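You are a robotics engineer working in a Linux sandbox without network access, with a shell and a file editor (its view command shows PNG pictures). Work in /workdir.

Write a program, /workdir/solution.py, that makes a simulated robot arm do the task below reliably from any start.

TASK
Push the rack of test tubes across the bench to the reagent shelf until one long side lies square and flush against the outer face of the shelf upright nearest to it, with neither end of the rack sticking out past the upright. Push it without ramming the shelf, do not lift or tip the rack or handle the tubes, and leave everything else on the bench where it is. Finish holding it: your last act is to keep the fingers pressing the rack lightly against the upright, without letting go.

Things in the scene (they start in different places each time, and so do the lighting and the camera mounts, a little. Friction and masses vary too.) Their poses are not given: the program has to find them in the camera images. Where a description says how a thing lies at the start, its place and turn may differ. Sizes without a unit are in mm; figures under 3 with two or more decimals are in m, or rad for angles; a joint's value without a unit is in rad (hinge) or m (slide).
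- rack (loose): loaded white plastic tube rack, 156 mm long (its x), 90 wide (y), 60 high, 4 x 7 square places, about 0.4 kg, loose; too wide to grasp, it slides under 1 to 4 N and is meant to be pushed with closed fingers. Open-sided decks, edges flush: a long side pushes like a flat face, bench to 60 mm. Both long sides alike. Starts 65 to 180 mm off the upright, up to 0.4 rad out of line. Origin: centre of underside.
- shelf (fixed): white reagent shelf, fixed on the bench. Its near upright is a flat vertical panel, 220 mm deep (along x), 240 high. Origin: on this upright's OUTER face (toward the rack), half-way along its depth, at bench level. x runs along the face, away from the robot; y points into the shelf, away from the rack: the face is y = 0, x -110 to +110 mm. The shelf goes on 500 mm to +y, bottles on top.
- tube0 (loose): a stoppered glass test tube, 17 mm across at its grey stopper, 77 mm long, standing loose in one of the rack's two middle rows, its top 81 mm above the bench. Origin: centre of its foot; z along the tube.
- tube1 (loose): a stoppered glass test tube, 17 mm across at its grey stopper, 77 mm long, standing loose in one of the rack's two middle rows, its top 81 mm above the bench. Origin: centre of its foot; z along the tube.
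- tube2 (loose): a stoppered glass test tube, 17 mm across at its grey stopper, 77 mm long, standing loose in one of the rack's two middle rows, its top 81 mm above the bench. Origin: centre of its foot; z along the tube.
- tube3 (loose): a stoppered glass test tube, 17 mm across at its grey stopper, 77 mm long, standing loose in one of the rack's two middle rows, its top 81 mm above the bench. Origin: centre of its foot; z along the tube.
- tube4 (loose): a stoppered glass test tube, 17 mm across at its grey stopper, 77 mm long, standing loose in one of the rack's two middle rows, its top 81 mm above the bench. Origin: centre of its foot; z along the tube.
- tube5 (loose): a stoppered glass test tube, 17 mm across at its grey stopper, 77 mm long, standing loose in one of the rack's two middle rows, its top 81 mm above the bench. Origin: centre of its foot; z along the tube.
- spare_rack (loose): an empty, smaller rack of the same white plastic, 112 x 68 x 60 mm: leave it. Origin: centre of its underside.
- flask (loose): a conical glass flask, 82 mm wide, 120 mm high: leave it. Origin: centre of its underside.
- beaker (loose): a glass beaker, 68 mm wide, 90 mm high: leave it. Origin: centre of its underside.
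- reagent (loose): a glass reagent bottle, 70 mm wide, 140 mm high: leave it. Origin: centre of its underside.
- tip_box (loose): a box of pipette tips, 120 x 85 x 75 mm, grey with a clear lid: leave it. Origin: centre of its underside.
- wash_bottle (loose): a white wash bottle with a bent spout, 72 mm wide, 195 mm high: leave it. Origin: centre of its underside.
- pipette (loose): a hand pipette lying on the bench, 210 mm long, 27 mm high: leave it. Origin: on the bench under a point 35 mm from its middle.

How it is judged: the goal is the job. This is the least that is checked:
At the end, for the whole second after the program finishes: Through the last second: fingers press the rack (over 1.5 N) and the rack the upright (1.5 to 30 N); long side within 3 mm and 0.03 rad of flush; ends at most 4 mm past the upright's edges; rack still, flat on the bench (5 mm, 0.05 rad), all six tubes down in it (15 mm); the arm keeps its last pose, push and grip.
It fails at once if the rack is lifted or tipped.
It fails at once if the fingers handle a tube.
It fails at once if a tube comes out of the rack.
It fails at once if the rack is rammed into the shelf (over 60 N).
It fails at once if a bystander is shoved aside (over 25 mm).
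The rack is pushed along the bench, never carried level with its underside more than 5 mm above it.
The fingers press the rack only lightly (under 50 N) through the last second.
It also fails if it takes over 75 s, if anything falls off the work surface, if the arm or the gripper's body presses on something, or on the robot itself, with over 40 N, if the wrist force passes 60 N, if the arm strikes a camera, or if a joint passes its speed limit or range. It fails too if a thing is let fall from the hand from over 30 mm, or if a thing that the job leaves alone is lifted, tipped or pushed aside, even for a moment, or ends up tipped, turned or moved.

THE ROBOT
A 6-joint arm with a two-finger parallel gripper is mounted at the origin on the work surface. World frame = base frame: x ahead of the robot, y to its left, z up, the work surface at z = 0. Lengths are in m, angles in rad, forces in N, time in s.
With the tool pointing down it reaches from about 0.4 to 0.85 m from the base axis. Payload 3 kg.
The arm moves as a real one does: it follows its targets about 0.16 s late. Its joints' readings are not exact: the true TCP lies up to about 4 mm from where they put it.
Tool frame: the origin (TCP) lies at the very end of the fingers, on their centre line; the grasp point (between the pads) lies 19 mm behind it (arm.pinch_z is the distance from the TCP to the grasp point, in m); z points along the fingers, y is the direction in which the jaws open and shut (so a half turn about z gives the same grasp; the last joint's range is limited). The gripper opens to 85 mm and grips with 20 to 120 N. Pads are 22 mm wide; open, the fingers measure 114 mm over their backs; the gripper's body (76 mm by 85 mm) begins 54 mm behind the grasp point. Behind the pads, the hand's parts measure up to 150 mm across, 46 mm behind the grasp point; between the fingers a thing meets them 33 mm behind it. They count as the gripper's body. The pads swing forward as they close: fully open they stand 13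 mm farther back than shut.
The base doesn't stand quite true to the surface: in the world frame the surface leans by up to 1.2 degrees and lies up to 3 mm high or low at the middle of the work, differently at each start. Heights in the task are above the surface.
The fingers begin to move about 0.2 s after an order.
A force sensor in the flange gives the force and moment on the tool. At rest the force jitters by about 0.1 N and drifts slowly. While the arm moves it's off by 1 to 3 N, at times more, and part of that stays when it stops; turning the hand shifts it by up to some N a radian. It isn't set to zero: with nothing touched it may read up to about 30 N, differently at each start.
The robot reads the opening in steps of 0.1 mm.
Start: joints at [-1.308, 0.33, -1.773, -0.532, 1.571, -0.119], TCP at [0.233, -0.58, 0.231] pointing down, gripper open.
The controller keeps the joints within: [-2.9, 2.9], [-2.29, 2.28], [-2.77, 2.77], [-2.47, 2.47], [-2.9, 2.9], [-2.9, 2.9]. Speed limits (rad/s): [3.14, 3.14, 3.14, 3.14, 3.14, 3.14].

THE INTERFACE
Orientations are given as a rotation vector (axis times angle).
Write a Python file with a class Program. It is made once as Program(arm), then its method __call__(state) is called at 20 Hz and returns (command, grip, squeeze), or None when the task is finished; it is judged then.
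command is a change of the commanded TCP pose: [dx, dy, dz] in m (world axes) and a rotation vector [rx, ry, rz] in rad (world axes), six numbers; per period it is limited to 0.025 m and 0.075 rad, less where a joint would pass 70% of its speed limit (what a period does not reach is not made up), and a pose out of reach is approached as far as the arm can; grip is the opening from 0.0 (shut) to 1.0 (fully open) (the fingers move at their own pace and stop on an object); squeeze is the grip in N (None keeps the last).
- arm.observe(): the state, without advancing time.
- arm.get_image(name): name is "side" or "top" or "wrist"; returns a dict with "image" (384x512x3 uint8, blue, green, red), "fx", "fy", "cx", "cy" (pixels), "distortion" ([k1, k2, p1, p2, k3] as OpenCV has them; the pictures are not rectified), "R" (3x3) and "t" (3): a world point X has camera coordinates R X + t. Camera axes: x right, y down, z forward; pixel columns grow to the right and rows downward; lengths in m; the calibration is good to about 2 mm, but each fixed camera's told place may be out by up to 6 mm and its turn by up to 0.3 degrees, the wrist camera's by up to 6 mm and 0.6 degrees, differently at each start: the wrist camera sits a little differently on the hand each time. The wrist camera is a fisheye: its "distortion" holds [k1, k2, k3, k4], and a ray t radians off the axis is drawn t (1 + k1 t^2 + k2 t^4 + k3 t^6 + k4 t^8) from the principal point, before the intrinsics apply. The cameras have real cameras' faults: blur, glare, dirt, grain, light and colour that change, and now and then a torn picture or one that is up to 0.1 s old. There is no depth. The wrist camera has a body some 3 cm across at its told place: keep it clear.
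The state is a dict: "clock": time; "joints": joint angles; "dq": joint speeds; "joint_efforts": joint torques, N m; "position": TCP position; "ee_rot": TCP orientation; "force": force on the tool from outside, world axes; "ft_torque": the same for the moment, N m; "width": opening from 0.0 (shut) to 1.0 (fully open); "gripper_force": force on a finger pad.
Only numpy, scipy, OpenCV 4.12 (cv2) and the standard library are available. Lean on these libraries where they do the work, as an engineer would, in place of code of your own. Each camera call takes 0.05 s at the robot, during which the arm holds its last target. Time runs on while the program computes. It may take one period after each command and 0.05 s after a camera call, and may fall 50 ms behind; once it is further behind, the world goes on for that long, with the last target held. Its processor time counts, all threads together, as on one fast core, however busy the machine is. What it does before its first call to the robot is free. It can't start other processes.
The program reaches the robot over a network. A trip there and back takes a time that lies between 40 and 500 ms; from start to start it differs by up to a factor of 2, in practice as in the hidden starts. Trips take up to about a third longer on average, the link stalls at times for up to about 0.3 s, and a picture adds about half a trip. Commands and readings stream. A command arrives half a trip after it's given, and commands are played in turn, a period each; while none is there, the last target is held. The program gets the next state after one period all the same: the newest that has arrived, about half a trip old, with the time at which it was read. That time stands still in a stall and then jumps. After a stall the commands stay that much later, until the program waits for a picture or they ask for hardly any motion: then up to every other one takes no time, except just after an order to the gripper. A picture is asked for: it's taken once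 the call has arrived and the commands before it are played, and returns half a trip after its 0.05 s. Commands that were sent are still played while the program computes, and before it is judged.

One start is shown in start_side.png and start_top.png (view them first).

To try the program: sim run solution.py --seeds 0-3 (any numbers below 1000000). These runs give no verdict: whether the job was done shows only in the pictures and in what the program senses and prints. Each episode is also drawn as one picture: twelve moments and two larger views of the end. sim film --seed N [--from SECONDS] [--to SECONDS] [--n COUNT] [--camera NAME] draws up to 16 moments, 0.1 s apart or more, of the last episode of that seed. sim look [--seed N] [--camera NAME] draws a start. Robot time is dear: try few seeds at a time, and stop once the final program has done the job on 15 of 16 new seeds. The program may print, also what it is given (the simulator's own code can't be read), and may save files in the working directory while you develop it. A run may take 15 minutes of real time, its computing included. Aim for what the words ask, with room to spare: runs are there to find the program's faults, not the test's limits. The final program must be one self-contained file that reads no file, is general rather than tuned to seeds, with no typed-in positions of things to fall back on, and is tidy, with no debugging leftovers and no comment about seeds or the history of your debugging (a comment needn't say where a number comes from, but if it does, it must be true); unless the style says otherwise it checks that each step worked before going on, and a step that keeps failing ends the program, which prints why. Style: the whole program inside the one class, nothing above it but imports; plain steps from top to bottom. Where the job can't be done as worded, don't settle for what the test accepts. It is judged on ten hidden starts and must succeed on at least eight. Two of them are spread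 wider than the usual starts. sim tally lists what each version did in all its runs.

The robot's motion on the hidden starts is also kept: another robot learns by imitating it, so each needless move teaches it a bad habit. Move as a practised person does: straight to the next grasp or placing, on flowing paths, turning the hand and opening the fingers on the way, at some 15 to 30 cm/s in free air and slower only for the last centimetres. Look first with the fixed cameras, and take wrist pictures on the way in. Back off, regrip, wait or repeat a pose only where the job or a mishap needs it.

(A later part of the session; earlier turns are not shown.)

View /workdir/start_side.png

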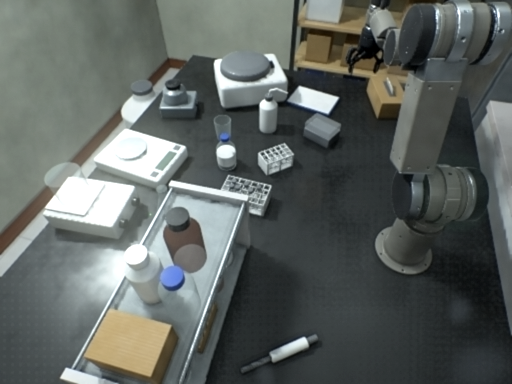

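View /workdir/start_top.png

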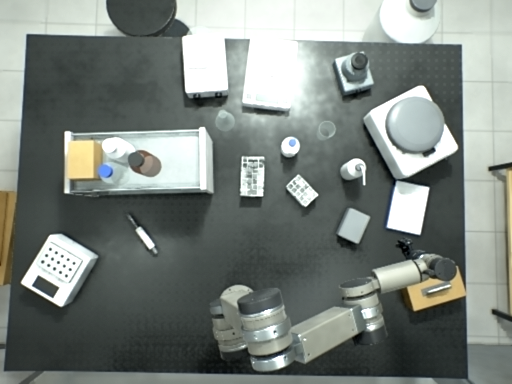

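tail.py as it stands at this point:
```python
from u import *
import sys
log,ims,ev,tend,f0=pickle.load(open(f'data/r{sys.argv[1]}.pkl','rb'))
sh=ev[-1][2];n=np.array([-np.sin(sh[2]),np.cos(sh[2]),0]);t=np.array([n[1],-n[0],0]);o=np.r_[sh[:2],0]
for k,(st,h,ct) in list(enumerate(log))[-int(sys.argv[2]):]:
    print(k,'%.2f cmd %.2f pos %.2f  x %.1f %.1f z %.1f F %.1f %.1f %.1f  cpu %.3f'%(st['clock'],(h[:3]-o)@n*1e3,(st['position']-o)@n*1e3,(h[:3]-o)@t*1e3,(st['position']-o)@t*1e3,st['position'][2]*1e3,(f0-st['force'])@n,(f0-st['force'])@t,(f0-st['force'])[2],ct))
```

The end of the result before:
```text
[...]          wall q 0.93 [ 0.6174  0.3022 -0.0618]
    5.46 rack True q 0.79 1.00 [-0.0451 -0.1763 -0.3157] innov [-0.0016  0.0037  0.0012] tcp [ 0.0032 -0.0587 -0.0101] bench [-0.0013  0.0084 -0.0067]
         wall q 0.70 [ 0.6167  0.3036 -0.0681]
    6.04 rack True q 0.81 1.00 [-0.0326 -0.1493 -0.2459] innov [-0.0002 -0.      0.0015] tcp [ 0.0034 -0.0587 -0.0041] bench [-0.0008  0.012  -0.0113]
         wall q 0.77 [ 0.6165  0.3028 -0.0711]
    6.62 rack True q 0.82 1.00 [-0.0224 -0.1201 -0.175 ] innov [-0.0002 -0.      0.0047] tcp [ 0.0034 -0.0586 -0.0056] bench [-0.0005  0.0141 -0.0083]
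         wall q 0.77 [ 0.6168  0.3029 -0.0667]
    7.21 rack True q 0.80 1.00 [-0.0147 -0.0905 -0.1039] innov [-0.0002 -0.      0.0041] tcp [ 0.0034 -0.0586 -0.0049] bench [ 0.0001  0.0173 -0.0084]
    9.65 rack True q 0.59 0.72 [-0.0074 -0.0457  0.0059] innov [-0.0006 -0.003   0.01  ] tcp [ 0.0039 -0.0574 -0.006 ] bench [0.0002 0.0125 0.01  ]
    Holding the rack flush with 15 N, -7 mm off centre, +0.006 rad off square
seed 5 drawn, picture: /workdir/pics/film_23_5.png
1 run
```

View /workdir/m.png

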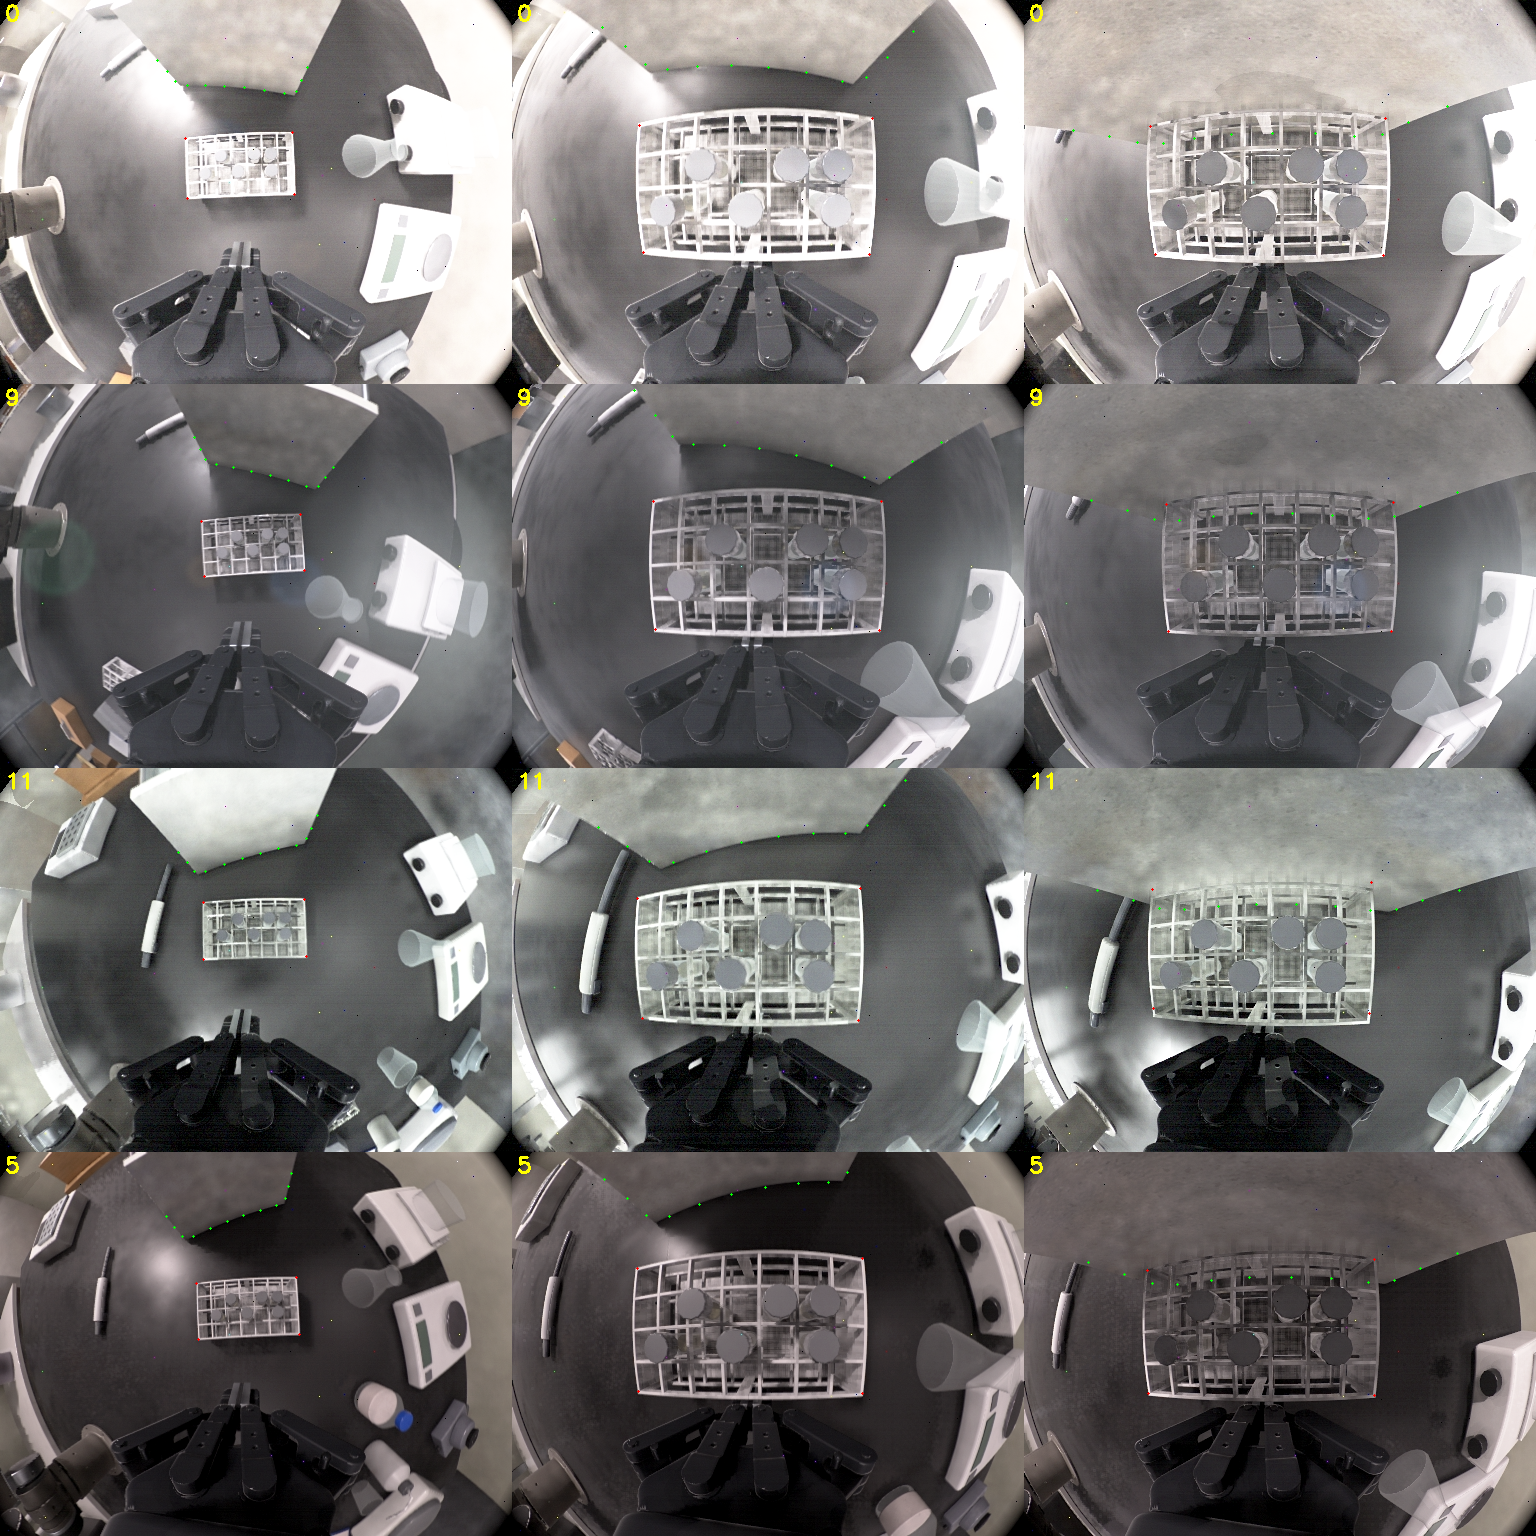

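```bash
cd /workdir; python3 tail.py 11 175 | awk 'NR<125 || NR%5==0' | cut -c1-75; python3 tail.py 5 80 | cut -c1-75 | head -62
```

```text
91 5.46 cmd -182.21 pos -198.38  x -44.0 -54.3 z 13.9 F 0.1 -0.0 0.1  cpu 0
92 5.52 cmd -179.25 pos -195.37  x -42.1 -53.3 z 12.3 F -1.0 -0.3 -0.1  cpu
93 5.56 cmd -176.28 pos -193.17  x -40.2 -52.2 z 11.6 F 1.3 0.3 -1.4  cpu 0
94 5.61 cmd -173.06 pos -190.34  x -38.9 -50.3 z 11.5 F 1.3 1.1 -1.4  cpu 0
95 5.81 cmd -169.86 pos -179.42  x -37.5 -42.6 z 12.8 F 0.5 -0.3 1.1  cpu 0
96 5.87 cmd -166.65 pos -177.91  x -36.1 -41.5 z 13.2 F 0.6 -0.6 0.7  cpu 0
97 5.92 cmd -163.44 pos -176.98  x -34.6 -40.9 z 13.4 F 0.8 -0.1 1.1  cpu 0
98 5.96 cmd -160.24 pos -175.73  x -33.2 -40.2 z 13.5 F 1.1 0.0 1.4  cpu 0.
99 6.02 cmd -157.03 pos -173.27  x -31.8 -39.0 z 13.6 F 0.7 0.4 1.6  cpu 0.
100 6.06 cmd -153.83 pos -171.08  x -30.4 -37.9 z 13.7 F 0.4 -0.1 1.1  cpu 
101 6.12 cmd -150.62 pos -167.73  x -29.0 -36.4 z 13.8 F 0.5 0.6 0.7  cpu 0
102 6.17 cmd -147.36 pos -164.65  x -27.8 -35.0 z 13.8 F 0.6 0.1 1.1  cpu 0
103 6.36 cmd -144.10 pos -153.82  x -26.5 -30.1 z 14.0 F 0.2 -0.2 1.0  cpu 
104 6.41 cmd -140.83 pos -152.50  x -25.2 -29.5 z 14.0 F 0.1 -0.2 0.7  cpu 
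105 6.46 cmd -137.56 pos -151.58  x -24.0 -29.1 z 14.0 F 1.0 0.3 1.5  cpu 0
106 6.50 cmd -134.29 pos -150.38  x -22.7 -28.6 z 14.0 F 0.7 1.1 1.0  cpu 0
107 6.56 cmd -131.01 pos -147.86  x -21.5 -27.5 z 13.9 F 0.5 0.5 0.2  cpu 0
108 6.61 cmd -127.73 pos -145.18  x -20.3 -26.4 z 14.0 F 0.2 0.6 0.2  cpu 0
109 6.66 cmd -124.43 pos -142.23  x -19.1 -25.2 z 14.0 F 0.6 0.6 0.8  cpu 0
110 6.85 cmd -121.12 pos -130.76  x -18.0 -21.3 z 14.0 F -0.7 0.1 1.1  cpu 
111 6.90 cmd -118.13 pos -129.43  x -16.9 -20.8 z 14.1 F 0.0 -0.5 0.8  cpu 
112 6.95 cmd -115.47 pos -128.46  x -16.0 -20.4 z 14.1 F 0.5 -0.1 1.1  cpu 
113 6.99 cmd -113.10 pos -127.21  x -15.2 -20.0 z 14.0 F 0.9 -0.0 0.5  cpu 
114 7.05 cmd -110.99 pos -124.72  x -14.5 -19.0 z 14.0 F 0.1 0.4 0.1  cpu 0
115 7.09 cmd -109.11 pos -122.55  x -13.9 -18.2 z 14.0 F 0.8 0.1 0.1  cpu 0
116 7.15 cmd -107.44 pos -119.24  x -13.3 -17.2 z 14.1 F 0.0 0.1 0.8  cpu 0
117 7.20 cmd -105.95 pos -116.66  x -12.8 -16.3 z 14.1 F 0.1 0.3 1.2  cpu 0
118 7.25 cmd -104.62 pos -114.28  x -12.4 -15.4 z 14.2 F -0.4 -0.6 0.9  cpu
119 7.30 cmd -103.44 pos -112.07  x -12.0 -14.7 z 14.3 F 0.5 0.2 0.9  cpu 0
120 7.35 cmd -102.38 pos -110.11  x -11.6 -14.0 z 14.4 F 0.1 -0.1 1.9  cpu 
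121 7.40 cmd -101.45 pos -108.33  x -11.3 -13.3 z 14.5 F -0.0 0.2 1.1  cpu 
122 7.45 cmd -100.61 pos -106.75  x -11.0 -12.8 z 14.6 F -0.1 0.4 1.0  cpu 
123 7.50 cmd -99.87 pos -105.34  x -10.8 -12.2 z 14.7 F 0.1 0.1 1.2  cpu 0.
124 7.55 cmd -99.21 pos -104.10  x -10.6 -11.8 z 14.7 F 0.5 0.5 0.8  cpu 0.
125 7.60 cmd -98.62 pos -102.94  x -10.4 -11.4 z 14.9 F 0.6 -0.0 1.2  cpu 0
126 7.64 cmd -98.10 pos -102.14  x -10.2 -11.1 z 14.9 F 0.2 0.0 0.8  cpu 0.
127 7.69 cmd -97.63 pos -101.26  x -10.1 -10.8 z 14.9 F -0.2 0.2 1.1  cpu 0
128 7.75 cmd -97.21 pos -100.33  x -9.9 -10.4 z 15.0 F 0.4 -0.0 0.9  cpu 0.
129 7.79 cmd -96.83 pos -99.70  x -9.8 -10.2 z 15.1 F 0.5 -0.4 1.2  cpu 0.0
130 7.85 cmd -96.45 pos -99.03  x -9.7 -9.9 z 15.1 F 0.1 -0.3 1.6  cpu 0.00
131 7.90 cmd -96.07 pos -98.48  x -9.6 -9.8 z 15.2 F 0.2 0.3 1.4  cpu 0.000
132 7.94 cmd -95.69 pos -98.09  x -9.4 -9.6 z 15.2 F -0.0 0.4 1.2  cpu 0.00
133 8.00 cmd -95.32 pos -97.58  x -9.3 -9.4 z 15.3 F 0.4 0.4 1.0  cpu 0.000
134 8.05 cmd -94.95 pos -97.17  x -9.1 -9.3 z 15.3 F 0.4 0.4 1.1  cpu 0.000
135 8.10 cmd -94.58 pos -96.76  x -9.0 -9.1 z 15.4 F 0.1 -0.1 0.9  cpu 0.00
136 8.14 cmd -94.33 pos -96.45  x -9.0 -9.0 z 15.4 F 0.6 -0.6 1.5  cpu 0.00
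137 8.19 cmd -94.08 pos -95.85  x -9.0 -8.9 z 15.4 F 0.2 -0.2 1.2  cpu 0.00
138 8.24 cmd -93.83 pos -95.44  x -9.0 -8.7 z 15.5 F 0.6 0.0 1.0  cpu 0.000
139 8.29 cmd -93.58 pos -95.09  x -9.0 -8.6 z 15.5 F 0.7 -0.4 1.0  cpu 0.00
140 8.35 cmd -93.33 pos -94.77  x -9.0 -8.5 z 15.4 F 1.4 0.5 1.2  cpu 0.000
141 8.39 cmd -93.08 pos -94.52  x -9.0 -8.5 z 15.3 F 2.1 0.9 -1.1  cpu 0.00
142 8.44 cmd -92.83 pos -94.36  x -9.0 -8.4 z 15.1 F 5.4 1.9 -4.1  cpu 0.00
143 8.49 cmd -92.58 pos -94.24  x -9.0 -8.4 z 15.0 F 7.7 2.0 -6.2  cpu 0.00
144 8.54 cmd -92.58 pos -94.13  x -9.0 -8.4 z 14.9 F 10.9 3.9 -8.5  cpu 0.0
145 8.59 cmd -92.58 pos -94.10  x -9.0 -8.3 z 14.9 F 13.5 5.4 -10.6  cpu 0.
146 8.65 cmd -92.58 pos -94.00  x -9.0 -8.3 z 14.9 F 16.9 6.7 -12.6  cpu 0.
147 8.70 cmd -92.58 pos -93.94  x -9.0 -8.3 z 14.9 F 19.3 7.8 -14.4  cpu 0.
148 8.75 cmd -92.58 pos -93.92  x -9.0 -8.3 z 14.8 F 20.5 8.6 -15.2  cpu 0.
149 8.80 cmd -92.58 pos -93.91  x -9.0 -8.2 z 14.8 F 21.1 9.2 -15.9  cpu 0.
150 8.85 cmd -92.58 pos -93.88  x -9.0 -8.2 z 14.8 F 21.5 9.6 -16.1  cpu 0.
151 8.90 cmd -92.58 pos -93.91  x -9.0 -8.3 z 14.8 F 21.4 9.5 -16.0  cpu 0.
152 8.94 cmd -92.58 pos -93.92  x -9.0 -8.2 z 14.8 F 21.5 9.5 -16.2  cpu 0.
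153 9.00 cmd -93.84 pos -93.88  x -9.0 -8.2 z 14.8 F 21.6 9.5 -16.3  cpu 0.
154 9.05 cmd -93.84 pos -93.91  x -9.0 -8.2 z 14.8 F 21.4 9.7 -16.3  cpu 0.
155 9.10 cmd -93.84 pos -93.89  x -9.0 -8.2 z 14.8 F 21.8 9.6 -16.4  cpu 0.
156 9.15 cmd -93.84 pos -93.91  x -9.0 -8.2 z 14.8 F 21.7 9.6 -16.3  cpu 0.
157 9.20 cmd -93.84 pos -93.88  x -9.0 -8.2 z 14.8 F 21.6 9.6 -16.3  cpu 0.
158 9.25 cmd -93.84 pos -93.89  x -9.0 -8.2 z 14.8 F 21.7 9.7 -16.4  cpu 0.
159 9.30 cmd -93.84 pos -93.87  x -9.0 -8.2 z 14.8 F 21.7 9.7 -16.5  cpu 0.
160 9.35 cmd -93.84 pos -93.91  x -9.0 -8.2 z 14.8 F 21.7 9.5 -16.4  cpu 0.
161 9.40 cmd -93.84 pos -93.86  x -9.0 -8.2 z 14.8 F 21.5 9.6 -16.4  cpu 0.
162 9.44 cmd -93.84 pos -93.87  x -9.0 -8.2 z 14.8 F 21.6 9.8 -16.5  cpu 0.
163 9.49 cmd -93.84 pos -93.90  x -9.0 -8.2 z 14.8 F 21.5 9.7 -16.4  cpu 0.
164 9.55 cmd -93.84 pos -93.91  x -9.0 -8.2 z 14.8 F 21.4 9.8 -16.4  cpu 0.
165 9.60 cmd -93.84 pos -93.89  x -9.0 -8.2 z 14.8 F 21.6 9.7 -16.4  cpu 0.
166 9.64 cmd -93.84 pos -93.87  x -9.0 -8.2 z 14.8 F 21.6 9.6 -16.5  cpu 0.
167 9.69 cmd -93.84 pos -93.90  x -9.0 -8.3 z 14.8 F 21.7 9.9 -16.5  cpu 0.
168 9.74 cmd -93.84 pos -93.90  x -9.0 -8.2 z 14.8 F 21.5 9.5 -16.4  cpu 0.
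169 9.80 cmd -93.84 pos -93.89  x -9.0 -8.2 z 14.8 F 21.5 9.8 -16.5  cpu 0.
170 9.84 cmd -93.84 pos -93.89  x -9.0 -8.2 z 14.8 F 21.6 9.7 -16.2  cpu 0.
171 9.90 cmd -93.84 pos -93.92  x -9.0 -8.2 z 14.8 F 21.7 9.7 -16.3  cpu 0.
172 9.95 cmd -93.84 pos -93.90  x -9.0 -8.3 z 14.8 F 21.7 9.8 -16.5  cpu 0.
173 10.00 cmd -93.84 pos -93.88  x -9.0 -8.2 z 14.8 F 21.6 9.7 -16.3  cpu 0
174 10.04 cmd -95.10 pos -93.91  x -9.0 -8.2 z 14.8 F 21.5 9.8 -16.4  cpu 0
175 10.09 cmd -95.10 pos -93.89  x -9.0 -8.2 z 14.8 F 21.8 9.6 -16.7  cpu 0
176 10.14 cmd -95.10 pos -93.89  x -9.0 -8.2 z 14.8 F 21.6 9.7 -16.4  cpu 0
177 10.20 cmd -95.10 pos -93.89  x -9.0 -8.3 z 14.8 F 21.6 9.8 -16.5  cpu 0
178 10.25 cmd -95.10 pos -93.90  x -9.0 -8.2 z 14.8 F 21.7 9.9 -16.4  cpu 0
179 10.30 cmd -95.10 pos -93.89  x -9.0 -8.2 z 14.8 F 21.6 9.2 -16.4  cpu 0
180 10.34 cmd -95.10 pos -93.89  x -9.0 -8.2 z 14.8 F 21.5 9.3 -16.2  cpu 0
181 10.39 cmd -95.10 pos -93.90  x -9.0 -8.2 z 14.8 F 21.4 8.9 -16.1  cpu 0
182 10.45 cmd -95.10 pos -93.94  x -9.0 -8.2 z 14.8 F 21.4 9.1 -16.1  cpu 0
183 10.49 cmd -95.10 pos -93.91  x -9.0 -8.2 z 14.8 F 21.3 9.3 -16.3  cpu 0
184 10.55 cmd -95.10 pos -93.90  x -9.0 -8.2 z 14.8 F 21.3 9.2 -16.2  cpu 0
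185 10.60 cmd -95.10 pos -93.92  x -9.0 -8.2 z 14.8 F 21.4 9.1 -16.2  cpu 0
186 10.65 cmd -95.10 pos -93.91  x -9.0 -8.2 z 14.8 F 21.4 9.1 -16.3  cpu 0
187 10.70 cmd -95.10 pos -93.89  x -9.0 -8.2 z 14.8 F 21.5 9.1 -16.3  cpu 0
188 10.75 cmd -95.10 pos -93.93  x -9.0 -8.2 z 14.8 F 21.2 9.1 -16.2  cpu 0
189 10.80 cmd -95.10 pos -93.91  x -9.0 -8.2 z 14.8 F 21.3 9.3 -16.2  cpu 0
190 10.84 cmd -95.10 pos -93.88  x -9.0 -8.2 z 14.8 F 21.4 9.0 -16.2  cpu 0
191 10.89 cmd -95.10 pos -93.89  x -9.0 -8.2 z 14.8 F 21.6 9.2 -16.3  cpu 0
192 10.95 cmd -95.10 pos -93.89  x -9.0 -8.2 z 14.8 F 21.5 9.2 -16.3  cpu 0
193 11.00 cmd -95.10 pos -93.89  x -9.0 -8.2 z 14.8 F 21.5 9.1 -16.4  cpu 0
194 11.05 cmd -96.35 pos -93.88  x -9.0 -8.2 z 14.8 F 21.4 9.1 -16.4  cpu 0
195 11.10 cmd -96.35 pos -93.89  x -9.0 -8.2 z 14.8 F 21.4 9.2 -16.3  cpu 0
196 11.14 cmd -96.35 pos -93.90  x -9.0 -8.3 z 14.8 F 21.6 9.0 -16.3  cpu 0
197 11.20 cmd -96.35 pos -93.89  x -9.0 -8.2 z 14.8 F 21.4 9.1 -16.1  cpu 0
198 11.24 cmd -96.35 pos -93.88  x -9.0 -8.2 z 14.8 F 21.4 8.8 -16.2  cpu 0
199 11.29 cmd -96.35 pos -93.90  x -9.0 -8.2 z 14.8 F 21.5 8.3 -16.2  cpu 0
200 11.34 cmd -96.35 pos -93.90  x -9.0 -8.2 z 14.8 F 21.4 8.3 -16.3  cpu 0
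201 11.39 cmd -96.35 pos -93.87  x -9.0 -8.2 z 14.9 F 21.4 8.2 -16.1  cpu 0
202 11.44 cmd -96.35 pos -93.90  x -9.0 -8.2 z 14.8 F 21.3 8.1 -15.9  cpu 0
203 11.50 cmd -96.35 pos -93.90  x -9.0 -8.2 z 14.8 F 21.4 8.2 -16.0  cpu 0
204 11.55 cmd -96.35 pos -93.88  x -9.0 -8.2 z 14.8 F 21.4 8.1 -16.2  cpu 0
205 11.60 cmd -96.35 pos -93.90  x -9.0 -8.2 z 14.8 F 21.3 7.9 -16.1  cpu 0
206 11.65 cmd -96.35 pos -93.91  x -9.0 -8.2 z 14.8 F 21.5 8.0 -16.2  cpu 0
207 11.70 cmd -96.35 pos -93.91  x -9.0 -8.2 z 14.8 F 21.3 8.1 -16.0  cpu 0
208 11.74 cmd -96.35 pos -93.90  x -9.0 -8.2 z 14.8 F 21.4 8.0 -15.8  cpu 0
209 11.80 cmd -96.35 pos -93.90  x -9.0 -8.3 z 14.8 F 21.4 8.0 -16.0  cpu 0
210 11.85 cmd -96.35 pos -93.89  x -9.0 -8.2 z 14.8 F 21.4 8.1 -16.1  cpu 0
211 11.90 cmd -96.35 pos -93.88  x -9.0 -8.2 z 14.8 F 21.4 8.0 -16.0  cpu 0
212 11.94 cmd -96.35 pos -93.90  x -9.0 -8.2 z 14.8 F 21.2 8.0 -16.1  cpu 0
213 12.00 cmd -96.35 pos -93.88  x -9.0 -8.2 z 14.8 F 21.4 8.0 -16.2  cpu 0
214 12.04 cmd -97.56 pos -93.91  x -9.0 -8.2 z 14.8 F 21.3 8.1 -15.9  cpu 0
215 12.09 cmd -97.56 pos -93.91  x -9.0 -8.2 z 14.8 F 21.4 8.0 -16.1  cpu 0
220 12.35 cmd -97.56 pos -93.91  x -9.0 -8.2 z 14.8 F 21.4 7.3 -16.0  cpu 0
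225 12.60 cmd -97.56 pos -93.90  x -9.0 -8.2 z 14.8 F 21.4 7.4 -15.9  cpu 0
230 12.85 cmd -97.56 pos -93.91  x -9.0 -8.2 z 14.8 F 21.2 7.3 -15.7  cpu 0
235 13.10 cmd -98.79 pos -93.89  x -9.0 -8.2 z 14.8 F 21.2 7.1 -15.9  cpu 0
240 13.35 cmd -98.79 pos -93.96  x -9.0 -8.2 z 14.8 F 18.3 6.6 -13.2  cpu 0
245 13.60 cmd -98.79 pos -94.07  x -9.0 -8.1 z 14.8 F 12.4 4.9 -7.9  cpu 0.
250 14.03 cmd -98.79 pos -94.07  x -9.0 -8.1 z 14.8 F 12.5 4.7 -7.9  cpu 0.
255 14.28 cmd -98.79 pos -94.08  x -9.0 -8.1 z 14.8 F 12.4 4.6 -7.8  cpu 0.
260 14.53 cmd -98.79 pos -94.07  x -9.0 -8.1 z 14.8 F 12.5 4.6 -7.9  cpu 0.
265 14.78 cmd -98.79 pos -94.06  x -9.0 -8.1 z 14.8 F 12.5 4.7 -7.7  cpu 0.
104 6.42 cmd -177.76 pos -193.87  x -29.2 -36.3 z 18.4 F 1.3 -0.5 -0.4  cpu
105 6.47 cmd -174.55 pos -191.19  x -27.8 -35.0 z 18.4 F 2.0 -0.9 -0.7  cpu
106 6.53 cmd -171.33 pos -188.33  x -26.4 -33.7 z 18.4 F 1.9 -0.9 -0.3  cpu
107 6.58 cmd -168.11 pos -185.29  x -25.0 -32.3 z 18.4 F 2.1 -0.8 -0.7  cpu
108 6.62 cmd -164.87 pos -182.14  x -23.7 -30.9 z 18.4 F 1.3 -1.1 -0.8  cpu
109 6.81 cmd -161.63 pos -171.16  x -22.4 -26.3 z 18.4 F 0.9 -0.7 -1.1  cpu
110 6.86 cmd -158.38 pos -169.74  x -21.1 -25.8 z 18.4 F 0.9 -0.6 -0.2  cpu
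111 6.91 cmd -155.12 pos -168.57  x -19.8 -25.3 z 18.4 F 1.9 -0.5 -0.6  cpu
112 6.96 cmd -151.85 pos -166.84  x -18.6 -24.5 z 18.4 F 1.5 -0.8 -0.6  cpu
113 7.01 cmd -148.57 pos -164.52  x -17.4 -23.5 z 18.4 F 1.6 -0.5 -0.6  cpu
114 7.05 cmd -145.29 pos -162.35  x -16.1 -22.6 z 18.4 F 1.8 -0.8 -0.9  cpu
115 7.10 cmd -141.99 pos -159.56  x -15.0 -21.4 z 18.4 F 2.0 -0.8 -0.9  cpu
116 7.16 cmd -138.70 pos -156.06  x -13.8 -20.1 z 18.4 F 2.3 -0.1 -0.8  cpu
117 7.21 cmd -135.37 pos -152.92  x -12.7 -18.8 z 18.4 F 1.6 -0.2 -1.2  cpu
118 7.40 cmd -132.03 pos -141.75  x -11.6 -14.8 z 18.4 F 2.1 -1.5 -0.8  cpu
119 7.45 cmd -128.86 pos -140.23  x -10.7 -14.4 z 18.4 F 1.7 -0.7 -0.5  cpu
120 7.50 cmd -126.02 pos -139.09  x -9.8 -14.0 z 18.4 F 1.9 -1.6 -1.0  cpu 
121 7.55 cmd -123.50 pos -137.49  x -9.1 -13.4 z 18.4 F 2.1 -0.4 -0.9  cpu 
122 7.60 cmd -121.25 pos -135.31  x -8.4 -12.6 z 18.4 F 2.2 -0.8 -0.5  cpu 
123 7.65 cmd -119.24 pos -132.72  x -7.9 -11.7 z 18.4 F 1.9 -1.2 -0.8  cpu 
124 7.70 cmd -117.45 pos -129.96  x -7.4 -10.9 z 18.4 F 2.4 -1.2 -0.6  cpu 
125 7.75 cmd -115.86 pos -127.26  x -6.9 -10.1 z 18.4 F 1.4 -1.1 -0.7  cpu 
126 7.80 cmd -114.44 pos -124.78  x -6.5 -9.3 z 18.4 F 1.5 -1.0 -1.2  cpu 0
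127 7.85 cmd -113.18 pos -122.44  x -6.2 -8.7 z 18.4 F 2.5 -1.3 -0.2  cpu 0
128 7.90 cmd -112.05 pos -120.38  x -5.9 -8.1 z 18.4 F 1.4 -1.5 -1.1  cpu 0
129 7.95 cmd -111.05 pos -118.51  x -5.6 -7.6 z 18.4 F 1.2 -1.2 -0.7  cpu 0
130 7.99 cmd -110.16 pos -117.14  x -5.4 -7.2 z 18.4 F 1.6 -1.8 -0.6  cpu 0
131 8.05 cmd -109.36 pos -115.38  x -5.2 -6.7 z 18.4 F 1.5 -1.8 -0.8  cpu 0
132 8.10 cmd -108.65 pos -114.09  x -5.0 -6.4 z 18.4 F 1.2 -1.2 -0.9  cpu 0
133 8.15 cmd -108.02 pos -112.70  x -4.9 -6.1 z 18.4 F 1.5 -1.4 -0.9  cpu 0
134 8.20 cmd -107.46 pos -111.59  x -4.7 -5.8 z 18.4 F 1.7 -1.0 -0.8  cpu 0
135 8.25 cmd -106.96 pos -110.68  x -4.6 -5.6 z 18.4 F 1.2 -1.3 -1.0  cpu 0
136 8.30 cmd -106.52 pos -109.83  x -4.5 -5.3 z 18.4 F 1.6 -1.4 -0.9  cpu 0
137 8.35 cmd -106.12 pos -109.09  x -4.4 -5.1 z 18.5 F 1.6 -1.7 -1.0  cpu 0
138 8.40 cmd -105.73 pos -108.42  x -4.3 -5.0 z 18.4 F 1.7 -1.8 -0.5  cpu 0
139 8.45 cmd -105.35 pos -107.87  x -4.2 -4.8 z 18.4 F 1.5 -1.6 -0.8  cpu 0
140 8.50 cmd -104.96 pos -107.35  x -4.1 -4.6 z 18.4 F 1.5 -1.6 -1.0  cpu 0
141 8.55 cmd -104.58 pos -106.86  x -4.0 -4.6 z 18.4 F 1.3 -1.7 -0.9  cpu 0
142 8.60 cmd -104.22 pos -106.40  x -3.8 -4.5 z 18.4 F 1.2 -1.5 -1.1  cpu 0
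143 8.65 cmd -103.85 pos -106.04  x -3.6 -4.3 z 18.4 F 1.5 -1.8 -1.0  cpu 0
144 8.70 cmd -103.61 pos -105.63  x -3.5 -4.2 z 18.4 F 1.8 -1.9 -1.1  cpu 0
145 8.75 cmd -103.36 pos -105.24  x -3.5 -4.1 z 18.4 F 1.8 -1.6 -1.0  cpu 0
146 8.80 cmd -103.11 pos -104.88  x -3.5 -4.0 z 18.4 F 1.6 -1.3 -1.1  cpu 0
147 8.85 cmd -102.86 pos -104.52  x -3.5 -3.9 z 18.4 F 2.1 -1.2 -1.3  cpu 0
148 8.90 cmd -102.61 pos -104.21  x -3.5 -3.8 z 18.4 F 2.0 -1.4 -1.0  cpu 0
149 8.95 cmd -102.36 pos -103.90  x -3.5 -3.6 z 18.4 F 2.0 -1.1 -1.0  cpu 0
150 9.00 cmd -102.11 pos -103.65  x -3.5 -3.6 z 18.4 F 2.4 -1.8 -0.6  cpu 0
151 9.05 cmd -101.86 pos -103.48  x -3.5 -3.5 z 18.5 F 4.3 -1.3 -1.2  cpu 0
152 9.10 cmd -101.61 pos -103.50  x -3.5 -3.4 z 18.4 F 3.9 0.1 -1.9  cpu 0.
153 9.15 cmd -101.36 pos -103.38  x -3.5 -3.4 z 18.4 F 6.8 0.5 -3.4  cpu 0.
154 9.20 cmd -101.36 pos -103.32  x -3.5 -3.4 z 18.4 F 9.3 1.2 -4.2  cpu 0.
155 9.25 cmd -101.36 pos -103.25  x -3.5 -3.4 z 18.3 F 11.2 2.4 -5.4  cpu 0
156 9.30 cmd -101.36 pos -103.21  x -3.5 -3.3 z 18.3 F 13.1 2.8 -6.2  cpu 0
157 9.34 cmd -101.36 pos -103.18  x -3.5 -3.3 z 18.3 F 14.3 3.2 -6.6  cpu 0
158 9.40 cmd -101.36 pos -103.17  x -3.5 -3.3 z 18.3 F 15.0 3.3 -6.8  cpu 0
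159 9.45 cmd -101.36 pos -103.12  x -3.5 -3.2 z 18.4 F 15.3 3.6 -6.8  cpu 0
160 9.50 cmd -101.36 pos -103.16  x -3.5 -3.2 z 18.3 F 15.5 3.5 -6.8  cpu 0
161 9.55 cmd -101.36 pos -103.16  x -3.5 -3.2 z 18.3 F 15.2 3.7 -6.9  cpu 0
162 9.60 cmd -101.36 pos -103.15  x -3.5 -3.2 z 18.3 F 15.5 3.4 -7.1  cpu 0
163 9.65 cmd -101.36 pos -103.16  x -3.5 -3.2 z 18.3 F 15.5 3.6 -7.2  cpu 0
164 9.83 cmd -101.36 pos -103.15  x -3.5 -3.2 z 18.3 F 15.5 3.7 -7.2  cpu 0
165 9.88 cmd -101.36 pos -103.13  x -3.5 -3.2 z 18.3 F 15.3 3.7 -7.1  cpu 0
```

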